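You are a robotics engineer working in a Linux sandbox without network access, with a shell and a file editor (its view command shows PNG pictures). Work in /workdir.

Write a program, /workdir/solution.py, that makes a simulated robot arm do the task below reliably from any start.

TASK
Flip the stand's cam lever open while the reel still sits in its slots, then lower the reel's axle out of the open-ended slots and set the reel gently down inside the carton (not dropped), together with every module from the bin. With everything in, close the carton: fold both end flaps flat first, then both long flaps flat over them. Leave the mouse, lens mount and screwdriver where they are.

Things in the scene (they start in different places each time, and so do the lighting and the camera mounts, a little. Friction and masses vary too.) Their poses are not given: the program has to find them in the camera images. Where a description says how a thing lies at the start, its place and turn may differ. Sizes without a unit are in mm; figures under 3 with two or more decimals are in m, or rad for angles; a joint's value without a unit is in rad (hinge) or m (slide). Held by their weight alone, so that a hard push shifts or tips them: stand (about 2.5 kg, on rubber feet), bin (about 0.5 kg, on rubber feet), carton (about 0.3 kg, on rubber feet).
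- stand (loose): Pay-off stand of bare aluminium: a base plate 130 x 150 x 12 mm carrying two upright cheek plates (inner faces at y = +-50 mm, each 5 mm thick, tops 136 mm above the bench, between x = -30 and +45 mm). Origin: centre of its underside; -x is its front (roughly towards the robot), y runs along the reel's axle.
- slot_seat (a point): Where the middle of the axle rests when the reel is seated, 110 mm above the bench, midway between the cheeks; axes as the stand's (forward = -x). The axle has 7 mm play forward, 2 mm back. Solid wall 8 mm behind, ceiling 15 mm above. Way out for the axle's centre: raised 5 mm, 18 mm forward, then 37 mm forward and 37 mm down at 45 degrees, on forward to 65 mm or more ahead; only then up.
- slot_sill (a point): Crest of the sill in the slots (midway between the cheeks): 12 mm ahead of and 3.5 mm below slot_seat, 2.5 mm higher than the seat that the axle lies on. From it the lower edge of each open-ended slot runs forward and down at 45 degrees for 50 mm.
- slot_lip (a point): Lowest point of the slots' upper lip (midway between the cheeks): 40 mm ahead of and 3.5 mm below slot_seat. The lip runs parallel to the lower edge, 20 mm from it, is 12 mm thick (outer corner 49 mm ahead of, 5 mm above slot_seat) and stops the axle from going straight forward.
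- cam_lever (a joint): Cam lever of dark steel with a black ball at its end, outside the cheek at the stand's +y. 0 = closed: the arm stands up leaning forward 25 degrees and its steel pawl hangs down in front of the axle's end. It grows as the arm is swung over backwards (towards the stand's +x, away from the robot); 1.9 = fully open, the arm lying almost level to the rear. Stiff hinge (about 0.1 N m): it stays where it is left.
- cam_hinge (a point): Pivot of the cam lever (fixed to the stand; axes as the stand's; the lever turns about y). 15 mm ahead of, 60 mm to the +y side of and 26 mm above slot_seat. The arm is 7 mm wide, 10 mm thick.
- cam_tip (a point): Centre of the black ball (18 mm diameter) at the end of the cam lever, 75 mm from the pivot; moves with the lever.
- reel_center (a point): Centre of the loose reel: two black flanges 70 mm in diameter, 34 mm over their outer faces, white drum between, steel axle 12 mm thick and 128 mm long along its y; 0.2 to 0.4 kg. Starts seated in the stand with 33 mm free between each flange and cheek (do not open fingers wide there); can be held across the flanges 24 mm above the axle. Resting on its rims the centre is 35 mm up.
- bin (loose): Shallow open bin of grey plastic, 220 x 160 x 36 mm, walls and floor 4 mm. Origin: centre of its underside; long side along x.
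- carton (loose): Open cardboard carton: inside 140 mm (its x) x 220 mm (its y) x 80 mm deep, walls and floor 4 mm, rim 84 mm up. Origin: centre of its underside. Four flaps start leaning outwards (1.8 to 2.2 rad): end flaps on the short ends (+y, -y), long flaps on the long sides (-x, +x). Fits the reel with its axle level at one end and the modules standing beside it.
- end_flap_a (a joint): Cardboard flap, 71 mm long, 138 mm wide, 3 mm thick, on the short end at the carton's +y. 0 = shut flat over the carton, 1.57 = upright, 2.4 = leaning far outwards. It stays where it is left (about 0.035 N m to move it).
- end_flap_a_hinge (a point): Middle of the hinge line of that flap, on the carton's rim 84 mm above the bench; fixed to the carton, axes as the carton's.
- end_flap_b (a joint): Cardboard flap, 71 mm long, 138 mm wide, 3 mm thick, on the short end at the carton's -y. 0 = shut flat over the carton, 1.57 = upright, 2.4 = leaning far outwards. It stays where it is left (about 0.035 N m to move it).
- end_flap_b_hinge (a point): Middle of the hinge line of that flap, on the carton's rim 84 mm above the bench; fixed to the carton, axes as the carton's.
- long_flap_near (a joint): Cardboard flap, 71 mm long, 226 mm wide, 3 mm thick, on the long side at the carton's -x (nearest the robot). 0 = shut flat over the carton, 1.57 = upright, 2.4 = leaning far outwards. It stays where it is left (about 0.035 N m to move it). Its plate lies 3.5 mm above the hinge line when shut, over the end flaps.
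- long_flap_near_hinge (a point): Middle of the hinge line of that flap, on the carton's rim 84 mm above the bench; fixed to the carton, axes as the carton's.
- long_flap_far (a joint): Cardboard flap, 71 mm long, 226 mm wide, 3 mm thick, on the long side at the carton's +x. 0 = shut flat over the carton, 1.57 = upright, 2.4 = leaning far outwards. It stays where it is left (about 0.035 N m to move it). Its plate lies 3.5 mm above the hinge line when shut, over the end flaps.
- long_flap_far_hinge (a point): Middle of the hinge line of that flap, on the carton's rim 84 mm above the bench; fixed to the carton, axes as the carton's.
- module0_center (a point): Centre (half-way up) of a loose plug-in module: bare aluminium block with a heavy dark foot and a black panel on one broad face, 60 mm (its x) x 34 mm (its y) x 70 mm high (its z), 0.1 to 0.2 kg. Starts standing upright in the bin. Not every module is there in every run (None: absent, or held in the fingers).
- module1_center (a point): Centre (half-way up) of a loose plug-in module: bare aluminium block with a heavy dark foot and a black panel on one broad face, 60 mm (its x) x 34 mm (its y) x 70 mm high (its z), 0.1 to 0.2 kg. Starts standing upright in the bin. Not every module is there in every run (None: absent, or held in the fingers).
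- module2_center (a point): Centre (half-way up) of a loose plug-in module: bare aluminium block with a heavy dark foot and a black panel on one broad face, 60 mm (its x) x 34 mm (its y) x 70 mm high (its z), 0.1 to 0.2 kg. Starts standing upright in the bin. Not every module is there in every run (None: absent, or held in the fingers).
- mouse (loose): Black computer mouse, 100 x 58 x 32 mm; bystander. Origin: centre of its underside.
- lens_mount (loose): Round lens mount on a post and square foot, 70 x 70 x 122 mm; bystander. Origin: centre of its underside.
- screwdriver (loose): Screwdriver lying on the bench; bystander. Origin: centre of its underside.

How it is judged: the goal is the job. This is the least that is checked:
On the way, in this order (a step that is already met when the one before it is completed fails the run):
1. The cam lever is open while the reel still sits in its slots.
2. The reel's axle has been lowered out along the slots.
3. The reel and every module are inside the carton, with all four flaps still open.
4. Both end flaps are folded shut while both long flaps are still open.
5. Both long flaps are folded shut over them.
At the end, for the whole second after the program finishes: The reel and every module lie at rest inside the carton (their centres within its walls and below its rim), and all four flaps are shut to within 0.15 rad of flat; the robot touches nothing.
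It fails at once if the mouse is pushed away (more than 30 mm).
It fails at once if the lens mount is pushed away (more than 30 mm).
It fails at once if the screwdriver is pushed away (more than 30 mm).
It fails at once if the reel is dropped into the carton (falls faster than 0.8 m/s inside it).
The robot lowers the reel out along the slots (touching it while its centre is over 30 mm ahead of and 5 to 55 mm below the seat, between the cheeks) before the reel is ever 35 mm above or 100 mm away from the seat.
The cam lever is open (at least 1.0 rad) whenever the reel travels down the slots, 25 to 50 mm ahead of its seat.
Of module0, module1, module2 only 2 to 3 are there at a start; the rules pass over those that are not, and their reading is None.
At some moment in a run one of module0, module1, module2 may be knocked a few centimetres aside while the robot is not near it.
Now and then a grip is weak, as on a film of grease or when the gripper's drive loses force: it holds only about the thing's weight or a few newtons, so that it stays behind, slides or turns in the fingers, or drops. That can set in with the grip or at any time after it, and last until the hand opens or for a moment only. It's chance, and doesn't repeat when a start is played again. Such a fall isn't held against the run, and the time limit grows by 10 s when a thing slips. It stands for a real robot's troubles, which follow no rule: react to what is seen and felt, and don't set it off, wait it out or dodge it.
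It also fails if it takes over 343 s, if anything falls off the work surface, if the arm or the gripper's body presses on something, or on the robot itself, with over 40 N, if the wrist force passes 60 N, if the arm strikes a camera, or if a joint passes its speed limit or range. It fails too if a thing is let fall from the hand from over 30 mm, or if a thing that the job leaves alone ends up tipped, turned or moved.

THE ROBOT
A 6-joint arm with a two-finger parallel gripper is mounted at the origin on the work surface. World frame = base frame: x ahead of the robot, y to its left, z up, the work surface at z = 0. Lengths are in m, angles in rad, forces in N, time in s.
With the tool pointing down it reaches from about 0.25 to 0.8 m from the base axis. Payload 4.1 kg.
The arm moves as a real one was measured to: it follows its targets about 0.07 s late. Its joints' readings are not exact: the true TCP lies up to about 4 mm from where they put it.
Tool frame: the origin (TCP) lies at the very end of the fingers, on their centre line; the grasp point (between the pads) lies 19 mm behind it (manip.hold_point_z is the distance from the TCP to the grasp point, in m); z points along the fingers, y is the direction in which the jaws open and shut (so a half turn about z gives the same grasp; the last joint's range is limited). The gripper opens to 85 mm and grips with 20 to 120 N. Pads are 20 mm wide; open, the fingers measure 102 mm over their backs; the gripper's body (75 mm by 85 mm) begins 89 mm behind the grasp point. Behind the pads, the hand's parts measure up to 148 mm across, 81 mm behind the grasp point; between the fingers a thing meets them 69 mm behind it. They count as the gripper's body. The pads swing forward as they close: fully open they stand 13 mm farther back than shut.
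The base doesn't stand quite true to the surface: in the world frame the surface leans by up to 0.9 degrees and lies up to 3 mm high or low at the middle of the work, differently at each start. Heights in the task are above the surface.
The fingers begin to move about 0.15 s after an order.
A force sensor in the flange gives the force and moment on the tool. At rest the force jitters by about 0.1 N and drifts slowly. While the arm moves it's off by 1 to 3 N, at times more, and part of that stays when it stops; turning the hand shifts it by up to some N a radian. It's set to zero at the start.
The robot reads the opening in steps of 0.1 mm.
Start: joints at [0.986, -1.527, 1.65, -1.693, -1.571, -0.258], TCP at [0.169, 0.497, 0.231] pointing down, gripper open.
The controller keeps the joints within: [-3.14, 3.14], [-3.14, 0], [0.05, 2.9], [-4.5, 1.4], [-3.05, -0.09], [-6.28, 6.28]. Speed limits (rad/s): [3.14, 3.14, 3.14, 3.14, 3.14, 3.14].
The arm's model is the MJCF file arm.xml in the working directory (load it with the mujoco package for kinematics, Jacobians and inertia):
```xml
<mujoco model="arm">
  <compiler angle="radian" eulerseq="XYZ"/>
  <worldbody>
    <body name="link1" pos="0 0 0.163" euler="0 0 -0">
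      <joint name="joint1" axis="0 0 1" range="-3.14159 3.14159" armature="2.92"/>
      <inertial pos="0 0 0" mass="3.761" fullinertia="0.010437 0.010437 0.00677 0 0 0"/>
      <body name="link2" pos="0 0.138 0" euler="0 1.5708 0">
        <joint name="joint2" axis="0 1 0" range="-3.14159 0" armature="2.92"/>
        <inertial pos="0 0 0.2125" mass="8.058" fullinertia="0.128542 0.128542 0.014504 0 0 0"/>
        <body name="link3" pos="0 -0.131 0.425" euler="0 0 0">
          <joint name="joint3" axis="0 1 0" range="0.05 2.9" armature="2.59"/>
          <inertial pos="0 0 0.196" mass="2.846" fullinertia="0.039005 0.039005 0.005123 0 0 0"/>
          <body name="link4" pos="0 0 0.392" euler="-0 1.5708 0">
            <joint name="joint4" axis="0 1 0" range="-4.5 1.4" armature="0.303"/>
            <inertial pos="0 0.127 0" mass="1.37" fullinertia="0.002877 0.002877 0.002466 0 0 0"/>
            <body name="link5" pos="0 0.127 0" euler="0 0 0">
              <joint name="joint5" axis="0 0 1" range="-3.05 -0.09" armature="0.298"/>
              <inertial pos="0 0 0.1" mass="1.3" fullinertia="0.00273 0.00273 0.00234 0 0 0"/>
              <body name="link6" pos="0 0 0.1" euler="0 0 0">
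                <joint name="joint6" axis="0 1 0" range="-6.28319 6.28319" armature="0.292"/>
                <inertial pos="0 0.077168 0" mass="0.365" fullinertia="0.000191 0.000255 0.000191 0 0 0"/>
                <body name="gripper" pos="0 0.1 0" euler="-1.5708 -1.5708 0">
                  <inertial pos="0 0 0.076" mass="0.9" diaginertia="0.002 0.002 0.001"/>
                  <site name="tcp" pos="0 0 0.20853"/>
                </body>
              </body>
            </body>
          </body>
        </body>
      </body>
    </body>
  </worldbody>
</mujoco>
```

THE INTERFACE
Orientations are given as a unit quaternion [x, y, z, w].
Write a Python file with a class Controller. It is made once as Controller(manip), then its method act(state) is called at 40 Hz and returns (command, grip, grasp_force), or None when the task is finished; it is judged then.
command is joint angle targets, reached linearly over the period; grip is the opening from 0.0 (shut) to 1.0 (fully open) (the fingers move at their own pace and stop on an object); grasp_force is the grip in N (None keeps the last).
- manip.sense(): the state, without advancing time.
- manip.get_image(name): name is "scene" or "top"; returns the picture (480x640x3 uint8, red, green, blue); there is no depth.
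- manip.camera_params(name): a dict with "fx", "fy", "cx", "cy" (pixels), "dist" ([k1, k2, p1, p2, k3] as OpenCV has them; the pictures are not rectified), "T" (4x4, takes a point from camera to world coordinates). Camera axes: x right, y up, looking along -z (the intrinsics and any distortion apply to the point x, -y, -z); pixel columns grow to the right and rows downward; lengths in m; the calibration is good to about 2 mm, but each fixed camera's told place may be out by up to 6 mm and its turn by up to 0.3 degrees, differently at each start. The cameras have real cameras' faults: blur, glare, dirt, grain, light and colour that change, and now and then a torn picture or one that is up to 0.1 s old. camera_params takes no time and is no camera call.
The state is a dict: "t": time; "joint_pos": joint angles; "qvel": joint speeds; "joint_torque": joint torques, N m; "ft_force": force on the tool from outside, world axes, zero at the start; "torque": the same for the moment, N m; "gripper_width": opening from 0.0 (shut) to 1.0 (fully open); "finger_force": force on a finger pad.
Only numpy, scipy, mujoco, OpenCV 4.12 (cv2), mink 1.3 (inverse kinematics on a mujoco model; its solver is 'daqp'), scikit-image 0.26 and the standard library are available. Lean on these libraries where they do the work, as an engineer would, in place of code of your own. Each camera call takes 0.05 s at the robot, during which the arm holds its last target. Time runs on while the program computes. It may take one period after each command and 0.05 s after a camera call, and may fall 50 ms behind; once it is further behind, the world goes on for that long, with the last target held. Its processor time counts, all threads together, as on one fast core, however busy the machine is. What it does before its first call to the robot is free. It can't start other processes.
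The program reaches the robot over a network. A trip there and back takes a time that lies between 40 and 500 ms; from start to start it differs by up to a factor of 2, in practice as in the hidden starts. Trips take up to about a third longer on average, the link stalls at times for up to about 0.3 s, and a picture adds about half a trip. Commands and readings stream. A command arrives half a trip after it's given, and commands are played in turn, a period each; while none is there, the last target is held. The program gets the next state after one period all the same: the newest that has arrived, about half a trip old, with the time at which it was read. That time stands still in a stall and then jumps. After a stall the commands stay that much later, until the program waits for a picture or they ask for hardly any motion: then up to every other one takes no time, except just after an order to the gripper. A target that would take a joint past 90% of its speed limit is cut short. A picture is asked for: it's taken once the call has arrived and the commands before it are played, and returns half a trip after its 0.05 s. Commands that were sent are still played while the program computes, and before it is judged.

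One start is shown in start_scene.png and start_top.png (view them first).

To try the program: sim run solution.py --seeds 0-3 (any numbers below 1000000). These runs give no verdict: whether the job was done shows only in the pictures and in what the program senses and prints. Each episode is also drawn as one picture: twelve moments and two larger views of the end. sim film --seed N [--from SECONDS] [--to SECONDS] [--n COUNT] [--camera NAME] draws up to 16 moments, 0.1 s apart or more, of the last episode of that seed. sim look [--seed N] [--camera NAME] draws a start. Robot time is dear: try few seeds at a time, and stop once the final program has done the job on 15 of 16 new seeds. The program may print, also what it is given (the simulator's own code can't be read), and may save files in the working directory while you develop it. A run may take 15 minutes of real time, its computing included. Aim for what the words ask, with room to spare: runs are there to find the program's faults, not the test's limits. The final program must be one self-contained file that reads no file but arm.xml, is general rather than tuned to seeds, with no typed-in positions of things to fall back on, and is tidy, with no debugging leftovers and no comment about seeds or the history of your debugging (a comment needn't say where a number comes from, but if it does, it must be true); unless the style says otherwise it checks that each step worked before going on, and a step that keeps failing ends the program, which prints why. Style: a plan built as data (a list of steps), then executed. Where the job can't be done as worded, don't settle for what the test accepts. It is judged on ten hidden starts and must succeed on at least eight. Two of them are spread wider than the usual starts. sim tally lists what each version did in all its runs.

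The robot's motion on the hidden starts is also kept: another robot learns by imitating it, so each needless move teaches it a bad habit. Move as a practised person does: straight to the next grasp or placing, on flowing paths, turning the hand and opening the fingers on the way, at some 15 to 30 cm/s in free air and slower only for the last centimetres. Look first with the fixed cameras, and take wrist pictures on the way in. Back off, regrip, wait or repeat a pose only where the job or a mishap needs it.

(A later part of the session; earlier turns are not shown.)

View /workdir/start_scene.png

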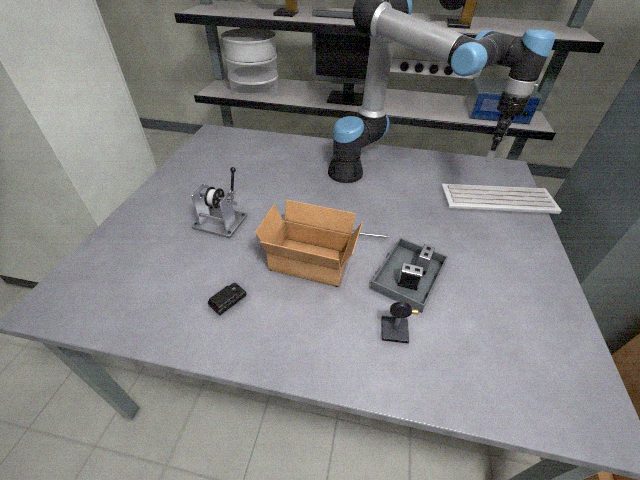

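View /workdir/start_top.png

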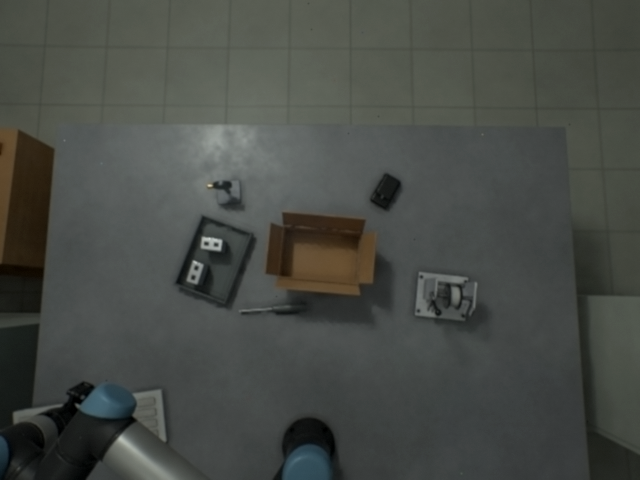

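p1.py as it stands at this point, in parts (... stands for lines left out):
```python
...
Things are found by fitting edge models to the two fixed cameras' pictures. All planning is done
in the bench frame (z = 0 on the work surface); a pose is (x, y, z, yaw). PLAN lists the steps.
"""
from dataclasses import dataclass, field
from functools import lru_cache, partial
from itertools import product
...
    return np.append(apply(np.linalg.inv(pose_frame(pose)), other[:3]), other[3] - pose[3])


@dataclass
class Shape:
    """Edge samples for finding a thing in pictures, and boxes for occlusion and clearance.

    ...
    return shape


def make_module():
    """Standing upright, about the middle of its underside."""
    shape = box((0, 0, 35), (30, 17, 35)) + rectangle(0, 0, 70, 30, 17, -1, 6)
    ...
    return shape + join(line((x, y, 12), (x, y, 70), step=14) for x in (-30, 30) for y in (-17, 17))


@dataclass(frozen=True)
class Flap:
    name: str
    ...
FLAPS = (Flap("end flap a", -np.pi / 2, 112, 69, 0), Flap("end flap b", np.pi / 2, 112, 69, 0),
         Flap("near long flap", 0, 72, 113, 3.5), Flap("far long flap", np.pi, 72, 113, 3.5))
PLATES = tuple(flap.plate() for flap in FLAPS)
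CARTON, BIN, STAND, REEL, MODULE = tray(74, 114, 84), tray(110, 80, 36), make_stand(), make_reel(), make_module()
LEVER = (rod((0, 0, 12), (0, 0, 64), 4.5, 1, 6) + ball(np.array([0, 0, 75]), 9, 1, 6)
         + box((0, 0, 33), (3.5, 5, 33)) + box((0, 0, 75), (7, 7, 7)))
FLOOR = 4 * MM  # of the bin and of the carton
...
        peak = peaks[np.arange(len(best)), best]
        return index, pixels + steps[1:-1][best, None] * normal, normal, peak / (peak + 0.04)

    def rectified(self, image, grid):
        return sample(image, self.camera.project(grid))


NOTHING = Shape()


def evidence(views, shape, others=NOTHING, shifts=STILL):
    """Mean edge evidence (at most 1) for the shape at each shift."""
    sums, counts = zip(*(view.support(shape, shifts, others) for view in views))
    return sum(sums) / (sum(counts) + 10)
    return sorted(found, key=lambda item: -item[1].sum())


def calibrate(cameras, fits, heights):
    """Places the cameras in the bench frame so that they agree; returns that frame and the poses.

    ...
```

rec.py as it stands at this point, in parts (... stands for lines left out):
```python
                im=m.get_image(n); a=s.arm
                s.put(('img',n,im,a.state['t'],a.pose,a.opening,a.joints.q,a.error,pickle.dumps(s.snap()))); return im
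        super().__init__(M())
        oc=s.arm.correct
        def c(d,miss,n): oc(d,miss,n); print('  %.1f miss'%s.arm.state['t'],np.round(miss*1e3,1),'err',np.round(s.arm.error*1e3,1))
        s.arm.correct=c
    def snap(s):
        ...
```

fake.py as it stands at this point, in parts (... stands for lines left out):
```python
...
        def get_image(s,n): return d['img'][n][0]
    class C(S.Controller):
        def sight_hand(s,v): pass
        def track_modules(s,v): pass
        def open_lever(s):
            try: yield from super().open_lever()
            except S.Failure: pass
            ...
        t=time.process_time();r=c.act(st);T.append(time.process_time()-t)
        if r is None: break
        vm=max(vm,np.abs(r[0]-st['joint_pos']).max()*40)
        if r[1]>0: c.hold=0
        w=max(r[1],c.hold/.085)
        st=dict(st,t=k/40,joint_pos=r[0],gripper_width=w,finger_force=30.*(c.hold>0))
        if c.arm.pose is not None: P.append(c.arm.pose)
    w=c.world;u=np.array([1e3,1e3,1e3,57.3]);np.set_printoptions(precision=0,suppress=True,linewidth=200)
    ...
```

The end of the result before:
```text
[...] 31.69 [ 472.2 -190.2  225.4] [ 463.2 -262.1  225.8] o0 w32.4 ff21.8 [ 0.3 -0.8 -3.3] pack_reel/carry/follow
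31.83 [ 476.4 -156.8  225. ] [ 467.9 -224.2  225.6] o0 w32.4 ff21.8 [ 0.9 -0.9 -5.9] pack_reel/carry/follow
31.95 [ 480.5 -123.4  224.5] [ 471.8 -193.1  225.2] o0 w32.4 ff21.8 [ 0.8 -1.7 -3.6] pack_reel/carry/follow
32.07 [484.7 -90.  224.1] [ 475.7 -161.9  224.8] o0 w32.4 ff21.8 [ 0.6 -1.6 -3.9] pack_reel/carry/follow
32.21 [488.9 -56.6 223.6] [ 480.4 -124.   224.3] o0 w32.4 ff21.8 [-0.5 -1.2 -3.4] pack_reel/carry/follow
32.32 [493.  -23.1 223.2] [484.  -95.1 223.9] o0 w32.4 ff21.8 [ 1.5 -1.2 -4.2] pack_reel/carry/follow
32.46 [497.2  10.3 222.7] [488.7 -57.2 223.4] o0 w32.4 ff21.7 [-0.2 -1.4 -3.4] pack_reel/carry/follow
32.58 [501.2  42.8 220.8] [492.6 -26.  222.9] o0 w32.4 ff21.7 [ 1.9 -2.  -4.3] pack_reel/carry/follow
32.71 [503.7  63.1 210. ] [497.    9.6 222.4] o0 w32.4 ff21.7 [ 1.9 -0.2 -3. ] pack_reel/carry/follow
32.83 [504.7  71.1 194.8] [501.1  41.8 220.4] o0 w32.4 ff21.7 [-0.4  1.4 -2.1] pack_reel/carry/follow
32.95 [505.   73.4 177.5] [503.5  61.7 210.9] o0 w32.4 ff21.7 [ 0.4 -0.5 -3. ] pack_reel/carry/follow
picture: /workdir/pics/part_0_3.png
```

View /workdir/pics/part_0_3.png

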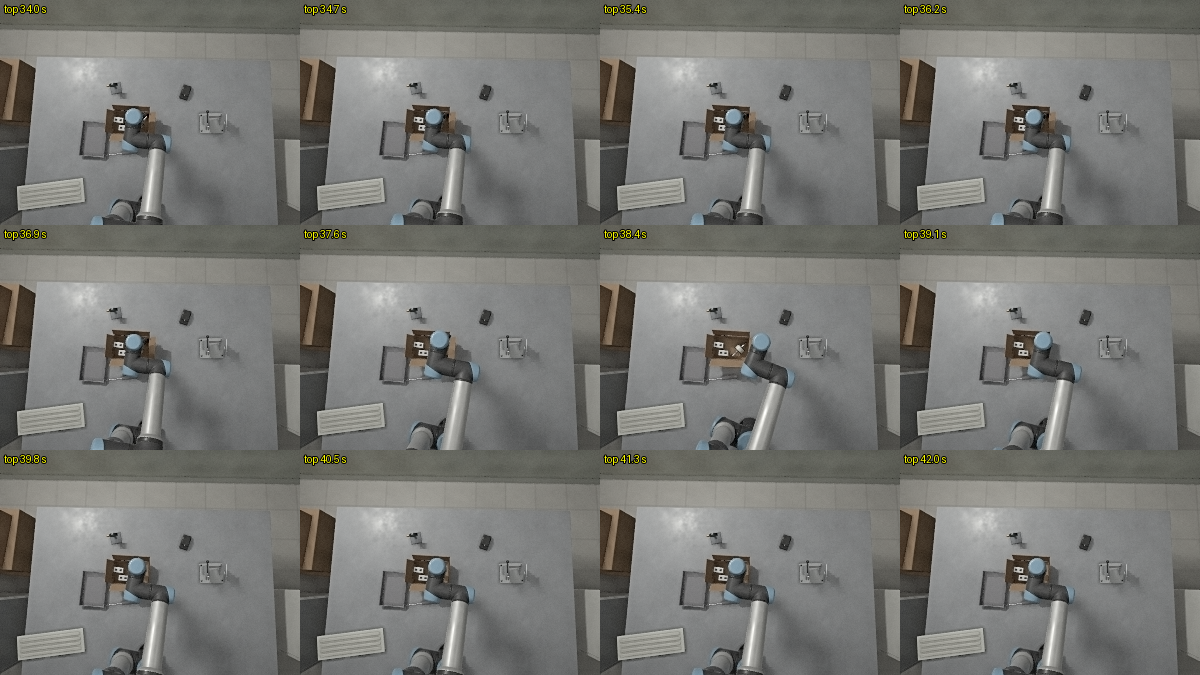

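```bash
cd /workdir; cat > t10.py <<'E'
import solution as S; from dev import *
from solution import *
np.set_printoptions(precision=2,suppress=True,linewidth=200)
B=Shape(MODULE.edges.copy(),MODULE.frames,MODULE.halves); B.edges[B.edges[:,7]<0,7]=0
def ncc(a,b,p):
    g=apply(pose_frame(p),plane_grid((-.034,.034,-.021,.021),.07,.002))
    return np.corrcoef(a.rectified(a.light,g).ravel(),b.rectified(b.light,g).ravel())[0,1]
L=[]
rng=np.random.default_rng(0)
for i in range(24):
    vs=load(S,i);w=World(vs);v2=load(S,i,3)
    for a,b in zip(vs,v2): b.camera=a.camera
    o=[]
    for m in w.modules:
        o.append(np.array([evidence(vs[:1],m.shape)[0],evidence(vs[1:],m.shape)[0],evidence(vs[1:],B.at(m.pose))[0],ncc(vs[1],v2[1],m.pose),max(locate(vs[1:],B.at,m.pose+[.02*np.cos(a),.02*np.sin(a),0,0],.0025,0)[1] for a in range(6))]))
    print(i,*o)
    if min(x[1] for x in o)<.33: L.append(draw(S,vs[1],NOTHING+box((0,0,0),(1,1,1))+line((0,0,0),(1,0,0)),np.mean([m.pose for m in w.modules],0)+[0,0,.05,0],r=40,k=5))
tile(L,4)
E
export OMP_NUM_THREADS=1 OPENBLAS_NUM_THREADS=1; python t10.py
```

View /workdir/pics/z.png

```text
0 [0.65 0.66 0.61 1.   0.23] [0.66 0.62 0.56 1.   0.25] [0.62 0.67 0.62 1.   0.27]
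1 [0.64 0.63 0.57 0.99 0.25] [0.63 0.62 0.57 0.99 0.15] [0.67 0.47 0.44 0.99 0.38]
2 [0.68 0.57 0.51 1.   0.23] [0.66 0.5  0.48 1.   0.25]
3 [0.68 0.62 0.54 1.   0.31] [0.6  0.2  0.48 1.   0.29]
4 [0.69 0.65 0.6  1.   0.32] [0.65 0.66 0.62 1.   0.29] [0.67 0.54 0.47 1.   0.28]
5 [0.64 0.7  0.66 1.   0.28] [0.61 0.7  0.65 0.99 0.25] [0.63 0.57 0.49 0.99 0.36]
6 [0.68 0.63 0.57 1.   0.24] [0.67 0.48 0.45 1.   0.35]
7 [0.68 0.66 0.61 1.   0.21] [0.67 0.62 0.57 1.   0.24] [0.71 0.58 0.5  1.   0.23]
8 [0.66 0.46 0.42 1.   0.16] [0.66 0.47 0.4  1.   0.1 ]
9 [0.64 0.7  0.65 1.   0.22] [0.59 0.65 0.59 1.   0.22]
10 [0.55 0.72 0.67 1.   0.31] [0.38 0.64 0.57 1.   0.14]
11 [0.64 0.68 0.62 1.   0.26] [0.69 0.38 0.43 1.   0.23]
12 [0.68 0.7  0.66 1.   0.24] [0.67 0.67 0.62 1.   0.21] [0.66 0.63 0.56 1.   0.32]
13 [0.61 0.7  0.65 1.   0.33] [0.67 0.63 0.55 1.   0.25] [0.69 0.24 0.47 1.   0.19]
14 [0.64 0.6  0.53 1.   0.27] [0.7  0.16 0.41 1.   0.16]
15 [0.67 0.61 0.55 0.98 0.25] [0.66 0.6  0.52 0.97 0.25] [0.68 0.26 0.44 0.98 0.25]
16 [0.63 0.63 0.57 1.   0.2 ] [0.6  0.53 0.48 1.   0.22]
17 [0.66 0.62 0.57 1.   0.24] [0.65 0.56 0.5  1.   0.25] [0.69 0.36 0.41 1.   0.39]
18 [0.69 0.71 0.66 1.   0.22] [0.62 0.63 0.56 1.   0.26]
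19 [0.66 0.53 0.56 1.   0.26] [0.68 0.43 0.41 1.   0.28]
20 [0.65 0.71 0.66 1.   0.26] [0.64 0.65 0.6  1.   0.26]
21 [0.71 0.15 0.45 1.   0.26] [0.69 0.13 0.34 1.   0.27]
22 [0.64 0.64 0.58 1.   0.19] [0.66 0.6  0.55 1.   0.23] [0.66 0.32 0.4  1.   0.3 ]
23 [0.64 0.7  0.65 1.   0.26] [0.62 0.62 0.57 1.   0.25] [0.63 0.4  0.37 1.   0.29]
```

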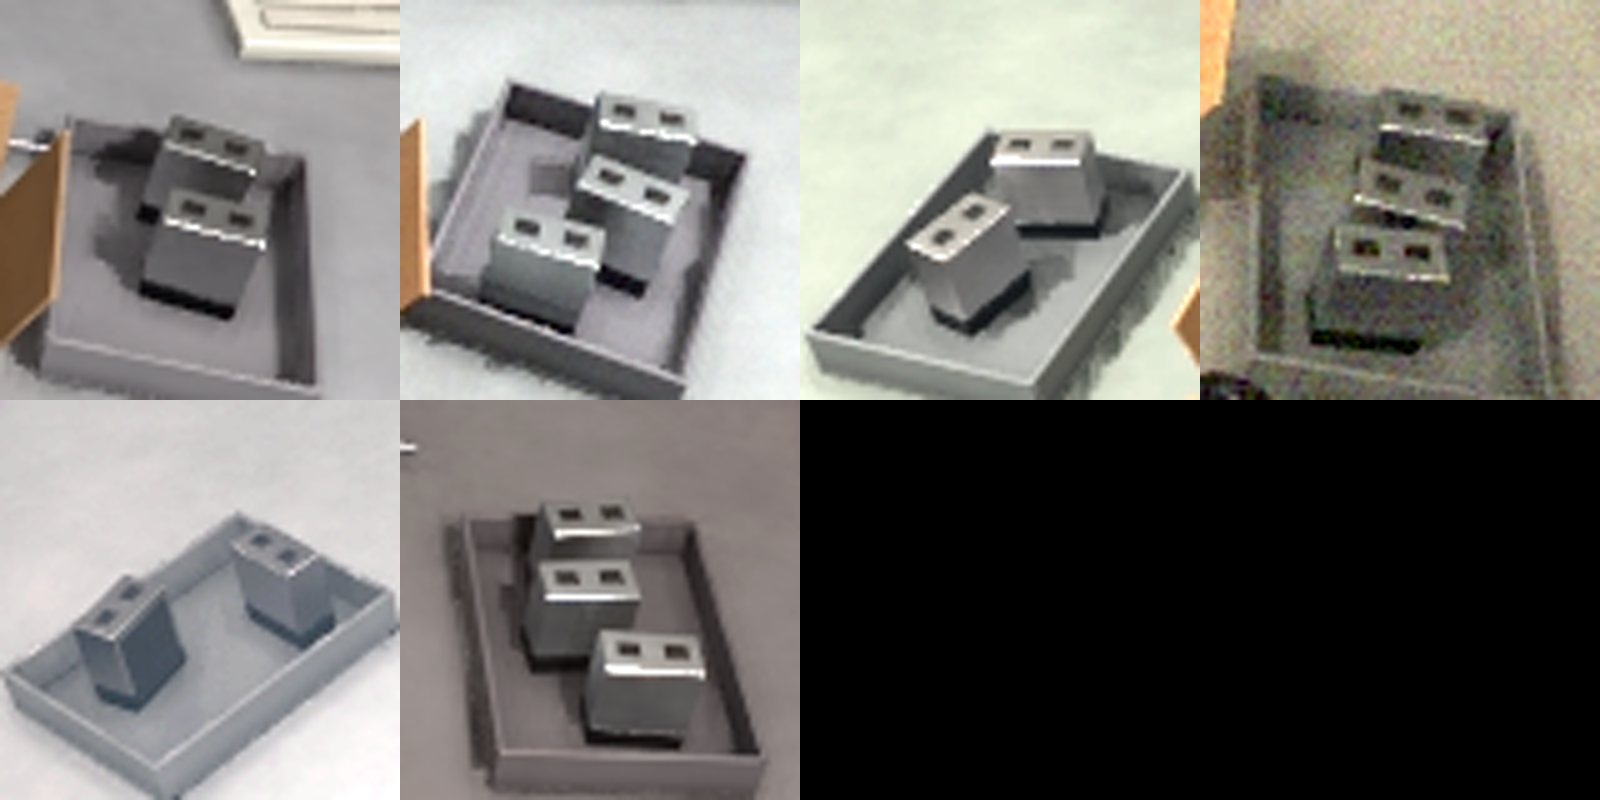

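```bash
cd /workdir; python - <<'E'
s=open('p1.py').read()
s=s.replace('''def make_module():''','''def block(hx, hy, height):
    """A plain block about the middle of its underside."""
    shape = box((0, 0, height / 2), (hx, hy, height / 2))
    shape += rectangle(0, 0, height, hx, hy, step=7) + rectangle(0, 0, 0, hx, hy, step=12)
    return shape + join(line((x, y, 0), (x, y, height), step=12) for x in (-hx, hx) for y in (-hy, hy))


def make_module():''')
s=s.replace("CARTON, BIN, STAND, REEL, MODULE = tray(74, 114, 84), tray(110, 80, 36), make_stand(), make_reel(), make_module()\n","CARTON, BIN = tray(74, 114, 84), tray(110, 80, 36)\nSTAND, REEL, MODULE = make_stand(), make_reel(), make_module()\nTOPPLED = (block(35, 30, 34), block(35, 17, 60), block(30, 17, 70))  # a module on its face, side or head\n")
s=s.replace('''    def rectified(self, image, grid):
        return sample(image, self.camera.project(grid))
''','''    def rectified(self, image, grid):
        return sample(image, self.camera.project(grid))

    def without(self, earlier):
        """This view with only those edges that the earlier one lacks."""
        view = copy(self)
        view.fine = self.fine - earlier.fine
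        return view
''').replace("from dataclasses","from copy import copy\nfrom dataclasses")
s=s.replace('''def calibrate(''','''def find_fallen(views, earlier, bodies, centre, reach, solids, cover):
    """The body and pose that best explain the new edges round `centre`, and the evidence.

    `bodies` pairs each way the thing can lie with the height of its origin then.
    """
    news = [view.without(old) for view, old in zip(views, earlier)]
    shifts, options = square(reach, 5 * MM), []
    for (body, z), yaw in product(bodies, np.arange(15) * np.pi / 15):
        pose = np.array([*centre[:2], z, yaw])
        scores = evidence(news[:1], body.at(pose), NOTHING, shifts)
        best = np.argsort(-scores)[:40]
        scores = 2 * scores[best] + evidence(news[1:], body.at(pose), NOTHING, shifts[best])
        scores -= body.at(pose).clearance(solids, shifts[best]) < -7 * MM
        options.append((scores.max(), body, pose + (*shifts[best[scores.argmax()]], 0)))
    fits = []
    for _, body, pose in sorted(options, key=lambda option: -option[0])[:10]:
        pose, _ = search(news, body.at, pose, 6 * MM, 2 * MM, span(0.1, 0.1), solids + cover)
        pose = refine(views, body.at, pose, ON_BENCH, solids + cover)
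        if body.at(pose).clearance(solids)[0] > -7 * MM:
            fits.append((body, pose, evidence(news, body.at(pose), solids + cover)[0]))
    return max(fits, key=lambda fit: fit[2], default=(None, None, 0.0))


def calibrate(''')
open('p1.py','w').write(s)

s=open('p2.py').read()
a=s.index("@dataclass(eq=False)\nclass Item"); b=s.index("class World:")
s=s[:a]+'''@dataclass(eq=False)
class Item:
    """A module or the reel."""
    pose: np.ndarray
    body: Shape
    packed: bool = False
    placed: bool = True  # False while it is in the hand or lost; `pose` is then where it was last
    looks: np.ndarray = None  # its top as the scene camera last saw it there

    @property
    def shape(self):
        return self.body.at(self.pose) if self.placed else NOTHING

    def top_in(self, scene):
        hx, hy, hz = self.body.halves[0]
        grid = apply(pose_frame(self.pose), plane_grid((-hx, hx, -hy, hy), 2 * hz, 2 * MM))
        return scene.rectified(scene.light, grid).ravel()


'''+s[b:]
s=s.replace('''        self.lever, self.reel, self.modules = 0.0, Item(offset(self.stand, SEAT), REEL), []
''','''        self.lever, self.reel, self.modules = 0.0, Item(offset(self.stand, SEAT), REEL), []
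        self.first_views, self.bin, self.trusted = views, NOTHING, True
''')
s=s.replace('''        self.modules = [Item(locate(views, MODULE.at, poses[seen.argmax()], 10 * MM, 0)[0], MODULE)
                        for poses, seen in upright]
        if len(self.modules) < 2:
            raise Failure(f"only {len(self.modules)} modules are in view")
''','''        for poses, seen in upright:
            self.modules.append(Item(poses[seen.argmax()], MODULE))
            self.put(self.modules[-1], locate(views, MODULE.at, poses[seen.argmax()], 10 * MM, 0)[0], views[-1])
        if len(self.modules) < 2:
            raise Failure(f"only {len(self.modules)} modules are in view")
        self.source = np.mean([module.pose for module in self.modules], axis=0)
''')
s=s.replace('''        return carton_shape(self.carton, self.flaps) + STAND.at(self.stand) + lever_shape(self.stand, self.lever)
''','''        stand = STAND.at(self.stand) + lever_shape(self.stand, self.lever)
        return carton_shape(self.carton, self.flaps) + stand + self.bin
''')
s=s.replace('''    def fixtures(self):''','''    @property
    def seated(self):
        return np.linalg.norm(relative(self.stand, self.reel.pose)[:3] - SEAT) < 15 * MM

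    def fixtures(self):''')
s=s.replace('''

# ---------------------------------------------------------------- choosing grips''','''
    def put(self, item, pose, scene):
        """Records that the item has been seen at this pose."""
        item.pose, item.placed, item.looks = pose, True, None
        inside = np.abs(relative(self.carton, pose)[:2]) < mm(70, 110)
        item.packed = inside.all() and item.shape.corners()[..., 2].max() < 84 * MM
        if item is not self.reel:
            item.looks = item.top_in(scene)

    def track(self, modules, views, cover):
        """Checks that the modules are where they were and follows those that have been knocked aside.

        The scene view comes last; `cover` is the arm. Returns whether all were found.
        """
        for module in modules:
            if module.looks is not None and np.corrcoef(module.looks, module.top_in(views[-1]))[0, 1] > 0.85:
                module.placed = True
                continue
            others = cover + self.solids(module)
            pose, _ = locate(views, module.body.at, module.pose, 5 * MM, 0.05, others)
            seen = max(evidence([view], module.body.at(pose), others)[0] for view in views)
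            module.placed = False
            if seen > SURE and (module.body is not MODULE or self.has_room(pose)):
                self.put(module, pose, views[-1])
        for module in modules:
            if not module.placed:
                pose = self.find_standing(views, module.pose, 0.12, cover)
                if pose is not None:
                    module.body = MODULE
                    self.put(module, pose, views[-1])
        return all(module.placed for module in modules)

    def find_standing(self, views, near, reach, cover):
        """The pose of an upright module that is not yet accounted for, or None."""
        area = (near[0] - reach, near[0] + reach, near[1] - reach, near[1] + reach)
        others = cover + self.fixtures()
        for poses, seen in find_upright(views, area, others, 6):
            if self.has_room(poses[seen.argmax()]):
                return refine(views, MODULE.at, poses[seen.argmax()], ON_BENCH, others)
        return None

    def track_fixtures(self, views, cover):
        choices = np.arange(0, 2.42, 0.04)
        for _ in range(2):
            self.flaps = flap_angles(views, self.carton, self.flaps, choices, cover)
            self.carton, _ = search(views, lambda p: carton_shape(p, self.flaps), self.carton, 12 * MM, 3 * MM,
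                                    span(0.06, 0.03), cover)
        self.carton, self.flaps = fit_carton(views, self.carton, self.flaps, cover)
        self.track_stand(views, cover, 15 * MM)

    def track_stand(self, views, cover, reach):
        """Updates the stand if it has shifted, the lever, and the reel if that was in its seat."""
        cover, seated = cover + carton_shape(self.carton, self.flaps), self.seated
        reel = REEL.moved(frame(SEAT)) if seated else NOTHING
        pose, score = locate(views, (STAND + reel).at, self.stand, reach, 4 * reach, cover)
        if score > 0.06 + evidence(views, (STAND + reel).at(self.stand), cover)[0]:
            self.stand = pose
        cover += STAND.at(self.stand)
        angles = np.arange(0, 1.95, 0.05)
        self.lever = angles[np.argmax([evidence(views, lever_shape(self.stand, a), cover)[0] for a in angles])]
        if seated:
            seat = offset(self.stand, SEAT)
            slides = np.outer(span(12, 1.5), pose_frame(seat)[:3, 1]) * MM
            scores = evidence(views, REEL.at(seat), cover, slides)
            self.reel.pose, self.reel.placed = seat + (*slides[scores.argmax()], 0), scores.max() > 0.22

    def recover(self, views, cover):
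        """Finds everything again after a mishap."""
        self.track_fixtures(views, cover)
        self.track([module for module in self.modules if module.placed or module.looks is not None], views, cover)
        for item in (*self.modules, self.reel):
            if not item.placed:
                self.find_lost(item, views, cover)

    def find_lost(self, item, views, cover):
        if self.bin is NOTHING:
            pose, _ = search(self.first_views, BIN.at, self.source * (1, 1, 0, 0), 0.08, 5 * MM, span(1.5, 0.075))
            self.bin = BIN.at(locate(self.first_views, BIN.at, pose, 5 * MM, 0.05)[0])
        if item is self.reel:
            name, reaches, bodies = "reel", (0.25, 0.55), [(REEL, 37 * MM)]
        else:
            name, reaches, bodies = "module", (0.16, 0.32), [(body, 2 * MM) for body in TOPPLED]
            pose = self.find_standing(views, item.pose, 0.25, cover)
            if pose is not None:
                item.body = MODULE
                return self.put(item, pose, views[-1])
            if np.all(np.abs(relative(self.carton, item.pose)[:2]) < mm(120, 160)):
                bodies += [(body, 74 * MM) for body in (MODULE, *TOPPLED[:2])]
        for reach in reaches:
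            body, pose, score = find_fallen(views, self.first_views, bodies, item.pose, reach, self.solids(), cover)
            if score > 0.2:
                item.body = body
                return self.put(item, pose, views[-1])
        raise Failure(f"the {name} is nowhere to be seen")


# ---------------------------------------------------------------- choosing grips''')
a=s.index("    options = []\n    for turn, width, openings"); b=s.index("def choose_module(world)")
s=s[:a]+'''    length, thickness, height = 2 * module.body.halves[0] / MM
    options = []
    for turn, width, slide, bonus in ((np.pi / 2, length, 5, 4 * (length < 65)), (0, thickness, 10, 0)):
        for spare, side, depth in product((26, 16), (0, -slide, slide), (30, 20)):
            opening = min(width + spare, 85)
            hand = offset((0, 0, 0, turn), mm(side, 0, max(height - depth, 8)))
            room = hand_at(offset(module.pose, hand[:3], turn), opening * MM).clearance(others)[0] / MM
            mark = min(room, (opening - width) / 2, 10) + bonus * (room > 2) - 0.2 * abs(side) + 0.2 * (depth - 30)
            options.append((mark, Grip(hand, width * MM, opening * MM)))
    return max(options, key=lambda option: option[0])


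'''+s[b:]
s=s.replace("        return self.width + 12 * MM","        return min(self.width + 12 * MM, FULL_OPENING)")
s=s.replace("FULL_OPENING = 85 * MM\n","").replace("@dataclass\nclass Grip","FULL_OPENING = 85 * MM\n\n\n@dataclass\nclass Grip")
s=s.replace("FAST, STEADY, CAREFUL, TOUCH = 0.28, 0.14, 0.05, 0.012","FAST, STEADY, CAREFUL = 0.28, 0.15, 0.05")
s=s.replace("self.opening, self.force = FULL_OPENING, 30.0","self.opening = FULL_OPENING").replace("FULL_OPENING, self.force","FULL_OPENING, GRIP_FORCE")
s=s.replace("TALLEST_BYSTANDER = 122 * MM\n","TALLEST_BYSTANDER = 122 * MM\nGRIP_FORCE = 20.0    # N; low, so that a load slides in the fingers before the wrist is overloaded\n")
s=s.replace('''    @property
    def arrived(self):
        return np.abs(self.state["joint_pos"] - self.joints.q).max() < 0.002

''','''    @property
    def squeeze(self):
        return self.state["finger_force"]

    @property
    def felt(self):
        """The TCP's place in the bench frame at the last reading."""
        self.sensed.update(self.state["joint_pos"])
        place = self.sensed.get_transform_frame_to_world("tcp", "site").translation()
        return apply(np.linalg.inv(self.bench), place) + self.error

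''')
a=s.index("    @property\n    def lag"); b=s.index("    def shape(self):\n        \"\"\"Boxes round")
s=s[:a]+s[b:]
s=s.replace("lag = self.lag\n","lag = self.felt[2] - self.pose[2]\n").replace("lag < 0.2 * MM","lag < 0.6 * MM")
s=s.replace("    def wait(self, until, longest):","    def wait(self, longest, until=lambda: False):")
a=s.index("class Feeler:")
s=s[:a]+'''class Feeler:
    """Follows how far the force on the hand has moved from what it was shortly before."""

    def __init__(self, arm):
        self.arm, self.past = arm, []

    def change(self):
        """To be called once per period."""
        self.past.append(self.arm.state["ft_force"])
        if len(self.past) < 12:
            return np.zeros(3)
        return np.median(self.past[-3:], axis=0) - np.median(self.past[-32:-5], axis=0)

    def touch(self):
        return self.change()[2] > 2.5


# ---------------------------------------------------------------- the job

REEL_GRIP = Grip(np.append(mm(0, 0, 13), 0), 34 * MM, 58 * MM)
SLOT_PATH = mm((0, 0, 5), (-18, 0, 5), (-55, 0, -32), (-76, 0, -32))  # of the axle, from its seat
LEVER_OPEN = 1.75
FLAP_SHUT = 0.12
FINGER_HALF = 10 * MM


@dataclass
class Step:
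    name: str
    run: Callable
    done: Callable
    failures_left: int = 3


class Controller:
    def __init__(self, manip):
        self.manip, self.arm, self.world = manip, Arm(), None
        self.cameras = {name: Camera(manip.camera_params(name)) for name in ("top", "scene")}
        self.over_reel = self.finished = False
        self.job = self.execute(self.plan())

    def act(self, state):
        self.arm.update(state)
        return None if next(self.job, "over") == "over" else self.arm.command

    def plan(self):
        """The modules go in before the reel, so that it cannot roll into their places."""
        def shut(pair):
            return lambda: all(self.world.flaps[i] < FLAP_SHUT for i in pair)

        return [
            Step("find the things", self.survey, lambda: self.world is not None and self.world.trusted),
            Step("pack the modules", self.pack_module, lambda: not self.world.loose, 7),
            Step("open the cam lever", self.open_lever, lambda: self.world.lever > 1.3 or not self.world.seated),
            Step("pack the reel", self.pack_reel, lambda: self.world.reel.packed, 5),
            Step("fold the end flaps", partial(self.fold_flap, (0, 1)), shut((0, 1))),
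            Step("fold the long flaps", partial(self.fold_flap, (2, 3)), shut((2, 3))),
            Step("check the shut carton", self.check_carton, lambda: self.finished),
        ]

    def execute(self, plan):
        """Always runs the first step that is not done, so one that comes undone is taken up again."""
        while step := next((step for step in plan if not step.done()), None):
            try:
                yield from step.run()
            except Failure as failure:
                step.failures_left -= 1
                print(f"{self.arm.state['t']:.1f} s, {step.name}: {failure}")
                if step.failures_left == 0:
                    print(f"Stopped: could not {step.name}: {failure}.")
                    return
        print("Done: the carton is packed and shut.")

    def mishap(self, why):
        """A failure after which everything has to be looked for again."""
        self.world.trusted = False
        return Failure(why)

    # ---- looking

    def look(self, *names):
        """Views from the named cameras, once the arm has come to rest."""
        yield from self.arm.wait(3 * DT)
        images = [self.manip.get_image(name) for name in names]
        return [View(self.cameras[name], image) for name, image in zip(names, images)]

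    def draw_back(self, hang=0.0):
        """Moves the arm out from under the top camera."""
        arm = self.arm
        y = np.copysign(np.clip(abs(arm.pose[1]), 0.25, 0.4), arm.pose[1])
        yield from arm.follow(route(arm.pose, np.array([0.22, y, 0.22, arm.pose[3]]), self.world.solids(), 70 * MM, hang))

    def survey(self):
        if self.world is None:
            self.world = World((yield from self.look("top", "scene")))
            self.arm.work_on(self.world.bench)
        else:
            yield from self.draw_back()
            self.world.recover((yield from self.look("top", "scene")), self.arm.shape())
            self.world.trusted = True

    def sight_hand(self, scene):
        """Corrects the arm's pose by where the hand is in the picture."""
        arm, solids = self.arm, self.world.solids()
        ray = scene.camera.eye - arm.pose[:3] - (0, 0, 0.1)
        across = np.linalg.svd(ray[None])[2][1:]
        hand, shifts = hand_at(arm.pose, arm.opening), square(14 * MM, 2 * MM)[:, :2]
        miss = shifts[evidence([scene], hand, solids, shifts @ across).argmax()]
        miss = refine([scene], lambda m: hand.moved(frame(m @ across)), miss, mm(5, 5), solids)
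        if evidence([scene], hand.moved(frame(miss @ across)), solids)[0] > 0.25:
            arm.correct(across, miss, 1.0 * MM)

    # ---- picking and placing

    def hand_for(self, pose, grip):
        return self.arm.facing(offset(pose, grip.hand[:3], grip.hand[3]))

    def take(self, item, grip, speed):
        """Goes down from just above the item and grips it."""
        arm, goal = self.arm, self.hand_for(item.pose, grip)
        yield from arm.follow([Leg(raised(goal, 42 * MM), STEADY, opening=grip.opening), Leg(goal, speed)])
        arm.opening = 0.0
        yield from arm.wait(1.5, lambda: arm.width < grip.width - 6 * MM
                            or (arm.width < grip.width + 2 * MM and arm.squeeze > 0.7 * GRIP_FORCE))
        if abs(arm.width - grip.width) > 5 * MM or arm.squeeze < 0.5 * GRIP_FORCE:
            why = f"no firm grip ({arm.width / MM:.0f} mm, {arm.squeeze:.0f} N)"
            yield from self.let_go(grip.opening)
            raise Failure(why)

    def let_go(self, opening):
        arm = self.arm
        arm.opening = opening
        yield from arm.wait(0.25)

    def carry(self, item, grip, place, way_out=()):
        """Carries the gripped item to its place in the carton and sets it down by touch."""
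        arm, world = self.arm, self.world
        start, goal, held = arm.pose, self.hand_for(place, grip), arm.width
        hang = grip.hand[2] - item.body.corners()[..., 2].min()
        last = Leg(raised(goal, 4 * MM), CAREFUL)
        over = route(way_out[-1].pose if way_out else start, raised(goal, 24 * MM), world.solids(item), 65 * MM, hang)
        over[-1].blend = 2 * MM
        feeler, blocked = Feeler(arm), []

        def lost():
            return arm.width < held - 5 * MM or arm.squeeze < 0.5

        def stop(leg):
            if leg is last and arm.opening == 0:  # ease the grip to half, so that the landing is soft
                arm.opening = arm.width + max(arm.squeeze - GRIP_FORCE / 2, 0) / PAD_STIFFNESS
            if np.linalg.norm(feeler.change()) > 14:
                blocked.append(leg)
            return lost() or blocked

        yield from arm.follow([*way_out, *over, last], stop)
        landed = not lost() and (blocked == [last] or not blocked and (
            yield from arm.creep(14 * MM, 2.2 * MM, lambda: feeler.touch() or lost())) and not lost())
        if landed:
            yield from self.let_go(grip.release)
            item.pose, item.packed, item.looks = place, True, None
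        elif lost():
            yield from self.note_slip(item, grip, start)
        elif blocked:
            yield from self.put_back(item, grip, start, way_out, blocked[0], hang)
        else:
            yield from self.let_go(grip.release)
            item.pose, item.looks = place, None
            raise self.mishap("it did not meet the carton's floor")

    def note_slip(self, item, grip, start):
        arm = self.arm
        moved = arm.felt - start[:3]
        arm.opening = grip.release
        yield
        if item is not self.world.reel and np.linalg.norm(moved[:2]) < 10 * MM:
            raise Failure("it stayed behind")
        if np.linalg.norm(moved[:2]) > 65 * MM:
            item.pose, item.placed, item.looks = np.append(arm.felt, arm.pose[3]), False, None
        raise self.mishap("it slipped out of the fingers")

    def put_back(self, item, grip, start, way_out, blocked, hang):
        """Takes an item that has run into something back to where it was picked up."""
        arm, passed = self.arm, [leg for leg in way_out]
        if any(leg is blocked for leg in way_out):
            legs, passed = [], [leg for leg in way_out[:[id(leg) for leg in way_out].index(id(blocked))]]
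        else:
            legs = route(arm.pose, way_out[-1].pose if way_out else raised(start, 24 * MM), self.world.solids(item), 65 * MM, hang)
        yield from arm.follow(legs + passed[::-1] + [Leg(raised(start, 3 * MM), CAREFUL)])
        yield from arm.creep(5 * MM, 1.2 * MM, Feeler(arm).touch)
        yield from self.let_go(grip.release)
        raise self.mishap("it ran into something")

    def pack_module(self):
        arm, world = self.arm, self.world
        module = choose_module(world)
        grip = choose_module_grip(module, world.solids(module))[1]
        hover = raised(self.hand_for(module.pose, grip), 60 * MM)
        yield from arm.follow(route(arm.pose, hover, world.solids(), 55 * MM, opening=grip.opening))
        scene, = yield from self.look("scene")
        self.sight_hand(scene)
        if not world.track(world.loose, [scene], arm.shape()):
            raise self.mishap("a module is no longer where it was")
        mark, grip = choose_module_grip(module, world.solids(module))
        if mark < 0 and choose_module(world) is not module:
            raise Failure("another module is now in the way")
        if mark < -6:
            raise self.mishap("there is no room for the fingers")
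        row = (-44, 0, 44) if len(world.modules) > 2 or grip.width < 50 * MM else (-32, 32)
        wishes = mm(*[(x, -44 * world.reel_end, 4) for x in row])
        place = choose_place(world, module, grip, wishes, np.pi / 2, (0, np.pi / 2), 9 * MM)
        yield from self.take(module, grip, 0.1)
        yield from self.carry(module, grip, place)

    def open_lever(self):
        """Sweeps the lever over with the nearly shut fingertips, then looks from above the reel."""
        arm, world = self.arm, self.world

        def at(angle, gap=0.0):
            """The hand's pose with its rear corner on the lever's arm."""
            corner = apply(frame(PIVOT, (0, angle - LEVER_LEAN, 0)), mm(-3.5, 0, 56))
            return arm.facing(offset(world.stand, corner - (FINGER_HALF + gap, 0, 0)))

        legs = route(arm.pose, at(min(world.lever, 0.6), 28 * MM), world.solids(), 50 * MM, opening=4 * MM)
        legs[-1].blend = 10 * MM
        legs += [Leg(at(angle), 0.1, 5 * MM) for angle in np.linspace(LEVER_LEAN + 0.2, LEVER_OPEN, 7)]
        legs[-1].blend = MM
        legs.append(Leg(raised(legs[-1].pose, 22 * MM), STEADY))
        yield from self.look_at_reel(legs + [Leg(self.reel_hover(), STEADY, opening=REEL_GRIP.opening)])
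        if world.lever <= 1.3:
            raise Failure(f"the lever stands at {world.lever:.2f} rad")

    def reel_hover(self):
        return raised(self.hand_for(self.world.reel.pose, REEL_GRIP), 50 * MM)

    def look_at_reel(self, legs):
        """Goes to just above the reel, and checks the stand, the carton's contents and the bin."""
        arm, world = self.arm, self.world
        yield from arm.follow(legs)
        views = yield from self.look("top", "scene")
        self.sight_hand(views[1])
        cover = arm.shape()
        if not world.seated:
            world.reel.pose = locate(views, REEL.at, world.reel.pose, 20 * MM, 0.1, cover + world.solids(world.reel))[0]
            return
        world.track_stand(views, cover, 5 * MM)
        if not world.reel.placed or not world.track(world.modules, views, cover):
            raise self.mishap("something is no longer where it was")
        overlooked = world.find_standing(views, world.source, 0.16, cover) if len(world.modules) < 3 else None
        if overlooked is not None:
            world.modules.append(Item(overlooked, MODULE))
            world.put(world.modules[-1], overlooked, views[1])

    def pack_reel(self):
        arm, world, reel = self.arm, self.world, self.world.reel
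        if np.linalg.norm(arm.pose[:3] - self.reel_hover()[:3]) > 20 * MM:
            yield from self.look_at_reel(route(arm.pose, self.reel_hover(), world.solids(), 55 * MM, opening=REEL_GRIP.opening))
        place = choose_place(world, reel, REEL_GRIP, mm((0, 48 * world.reel_end, 39)), reel.pose[3] - world.carton[3],
                             span(np.pi / 2, np.pi / 12), 16 * MM)
        yield from self.take(reel, REEL_GRIP, 0.07)
        way_out = []
        if world.seated:
            way_out = [Leg(arm.pose + (*pose_frame(world.stand)[:3, :3] @ point, 0), CAREFUL, 2 * MM) for point in SLOT_PATH]
            way_out[-1].blend = 8 * MM
            way_out.append(Leg(raised(way_out[-1].pose, 70 * MM), STEADY))
        yield from self.carry(reel, REEL_GRIP, place, way_out)

    # ---- closing the carton

    def fold_flap(self, pair):
        """Folds the nearer open flap of the pair with the shut fingertips and presses it flat."""
        arm, world = self.arm, self.world
        i = min((i for i in pair if world.flaps[i] >= FLAP_SHUT),
                key=lambda i: np.linalg.norm(FLAPS[i].hinge(world.carton)[:2] - arm.pose[:2]))
        flap, angle = FLAPS[i], world.flaps[i]
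        hinge, skin, radius = flap.hinge(world.carton), (flap.lift + 1.5) * MM, 57 * MM
        yaw = arm.facing(hinge, np.pi / 2)[3]
        half = FINGER_HALF if abs(wrap(yaw - hinge[3], np.pi)) < 0.1 else 8 * MM

        def at(a, side, gap=0.0):
            """The hand's pose with the fingers against the flap's outer face, the flap at angle a."""
            if a > np.pi / 2:
                x, z = 71 * MM * np.cos(a), max(71 * MM * np.sin(a) - 14 * MM, 128 * MM - hinge[2] - skin * np.cos(a))
            else:
                x, z = radius * np.cos(a), radius * np.sin(a)
            point = (x - skin * np.sin(a) - half - gap, side, z + skin * np.cos(a))
            return np.append(offset(hinge, point)[:3], yaw)

        stand, gap = STAND.at(world.stand) + lever_shape(world.stand, world.lever), 11 * MM
        side = max(span(flap.half - 20, 7) * MM, key=lambda side: min(
            hand_at(at(angle, side, gap), 0).clearance(stand)[0], 15 * MM) - 0.05 * abs(side))
        flat, doubt = at(0, side), np.sqrt(arm.doubt[2, 2])
        above = raised(flat, min(MM + 2 * doubt, 6 * MM))
        if angle > 0.5:
            legs = route(arm.pose, at(angle, side, gap), world.solids(), 25 * MM, opening=0.0)
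            legs[-1].blend = 4 * MM
            legs += [Leg(at(a, side), 0.13, 5 * MM) for a in np.linspace(angle, 0.25, 11)[1:]]
        else:
            legs = route(arm.pose, raised(flat, 45 * MM), world.solids(), 25 * MM, opening=0.0)
        feeler = Feeler(arm)
        blocked = yield from arm.follow(legs + [Leg(above, CAREFUL)], lambda leg: np.linalg.norm(feeler.change()) > 14)
        touched = blocked or (yield from arm.creep(above[2] - flat[2] + 6 * MM, 1.6 * MM, feeler.touch))
        height = arm.felt[2] - flat[2]
        if not touched or height > 6 * MM:
            raise self.mishap(f"the {flap.name} " + ("is held up" if touched else "was not felt"))
        arm.correct([(0, 0, 1)], [-height], 0.5 * MM)
        world.flaps[i] = 0.0

    def check_carton(self):
        arm, world = self.arm, self.world
        yield from arm.follow([Leg(raised(arm.pose, 0.1))])
        views = yield from self.look("scene")
        for i in (2, 3):
            angles, rest = np.arange(0, 2.4, 0.05), CARTON.at(world.carton) + arm.shape()
            scores = [evidence(views, PLATES[i].moved(FLAPS[i].swing(world.carton, a)), rest)[0] for a in angles]
            if max(scores) > scores[0] + 0.2:
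                world.flaps[i] = angles[np.argmax(scores)]
        if world.flaps.max() >= FLAP_SHUT:
            raise Failure("a long flap stands open")
        self.finished = True
'''
s=s.replace("self.over_reel = self.finished","self.finished").replace("FINGER_HALF = 10 * MM\n","FINGER_HALF = 10 * MM\nPAD_STIFFNESS = 17 / MM  # N of grip per m of opening\n")
open('p2.py','w').write(s)
r=open('rec.py').read().replace("a.force","20")
r=r.replace("        oc=s.arm.correct","        oc=s.arm.correct").replace("np.round(miss*1e3,1)","np.round(np.array(miss)*1e3,1)")
open('rec.py','w').write(r)
f=open('fake.py').read()
f=f.replace("        def track_modules(s,v): pass\n","        def look_at_reel(s,legs): yield from s.arm.follow(legs); s.world.lever=1.75\n        def check_carton(s): s.finished=True; yield\n")
a=f.index("        def open_lever");b=f.index("    c=C(M())")
f=f[:a]+"        def take(s,i,g,v): s.hold=g.width; yield from super().take(i,g,v)\n        def let_go(s,o): s.hold=0; yield from super().let_go(o)\n    def creep(s,*a): s.aim(S.raised(s.pose,-.002)); yield; return True\n    S.Arm.creep=creep\n"+f[b:]
f=f.replace("        if r[1]>0: c.hold=0\n","").replace("finger_force=30.*(c.hold>0)","finger_force=20.*(c.hold>0)")
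open('fake.py','w').write(f)
E
sh build.sh; export OMP_NUM_THREADS=1 OPENBLAS_NUM_THREADS=1; python fake.py 23 10 21 17 7 11
```

```text
24.6 s, pack the reel: there is no room left in the carton
24.6 s, pack the reel: there is no room left in the carton
24.6 s, pack the reel: there is no room left in the carton
24.6 s, pack the reel: there is no room left in the carton
24.6 s, pack the reel: there is no room left in the carton
Stopped: could not pack the reel: there is no room left in the carton.
23 24.675 vmax 0.92 [1.44, 0.14, 0.14, 0.09, 0.53] [ 0. 28.  4. 90.] [  0. -44.   4.  90.] [-44. -44.   4.  90.] [-31. 240. 110. -11.] -14
Done: the carton is packed and shut.
10 38.025 vmax 1.50 [1.07, 0.06, 0.04, 0.08] [ 32. -44.   4.  90.] [-32. -44.   4.  90.] [  0.  48.  39. -45.] 12
Done: the carton is packed and shut.
21 38.95 vmax 1.49 [1.07, 0.11, 0.08, 0.13] [ 32. -44.   4.  90.] [-32. -44.   4.  90.] [  0.  44.  39. -54.] 12
Done: the carton is packed and shut.
17 46.825 vmax 1.55 [1.13, 0.23, 0.06, 0.1] [-44. -44.   4.  90.] [ 44. -44.   4.  90.] [ -0. -44.   4.  90.] [  0.  48.  39. -49.] 12
Done: the carton is packed and shut.
7 42.625 vmax 1.17 [1.1, 0.05, 0.09] [-44. -44.   4.  90.] [ 44. -44.   4.  90.] [  0. -44.   4.  90.] [-0. 48. 39. 46.] 12
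Done: the carton is packed and shut.
11 37.35 vmax 1.53 [1.09, 0.11, 0.04, 0.08] [ 32. -44.   4.  90.] [-32. -44.   4.  90.] [  0.  48.  39. -51.] 12
```

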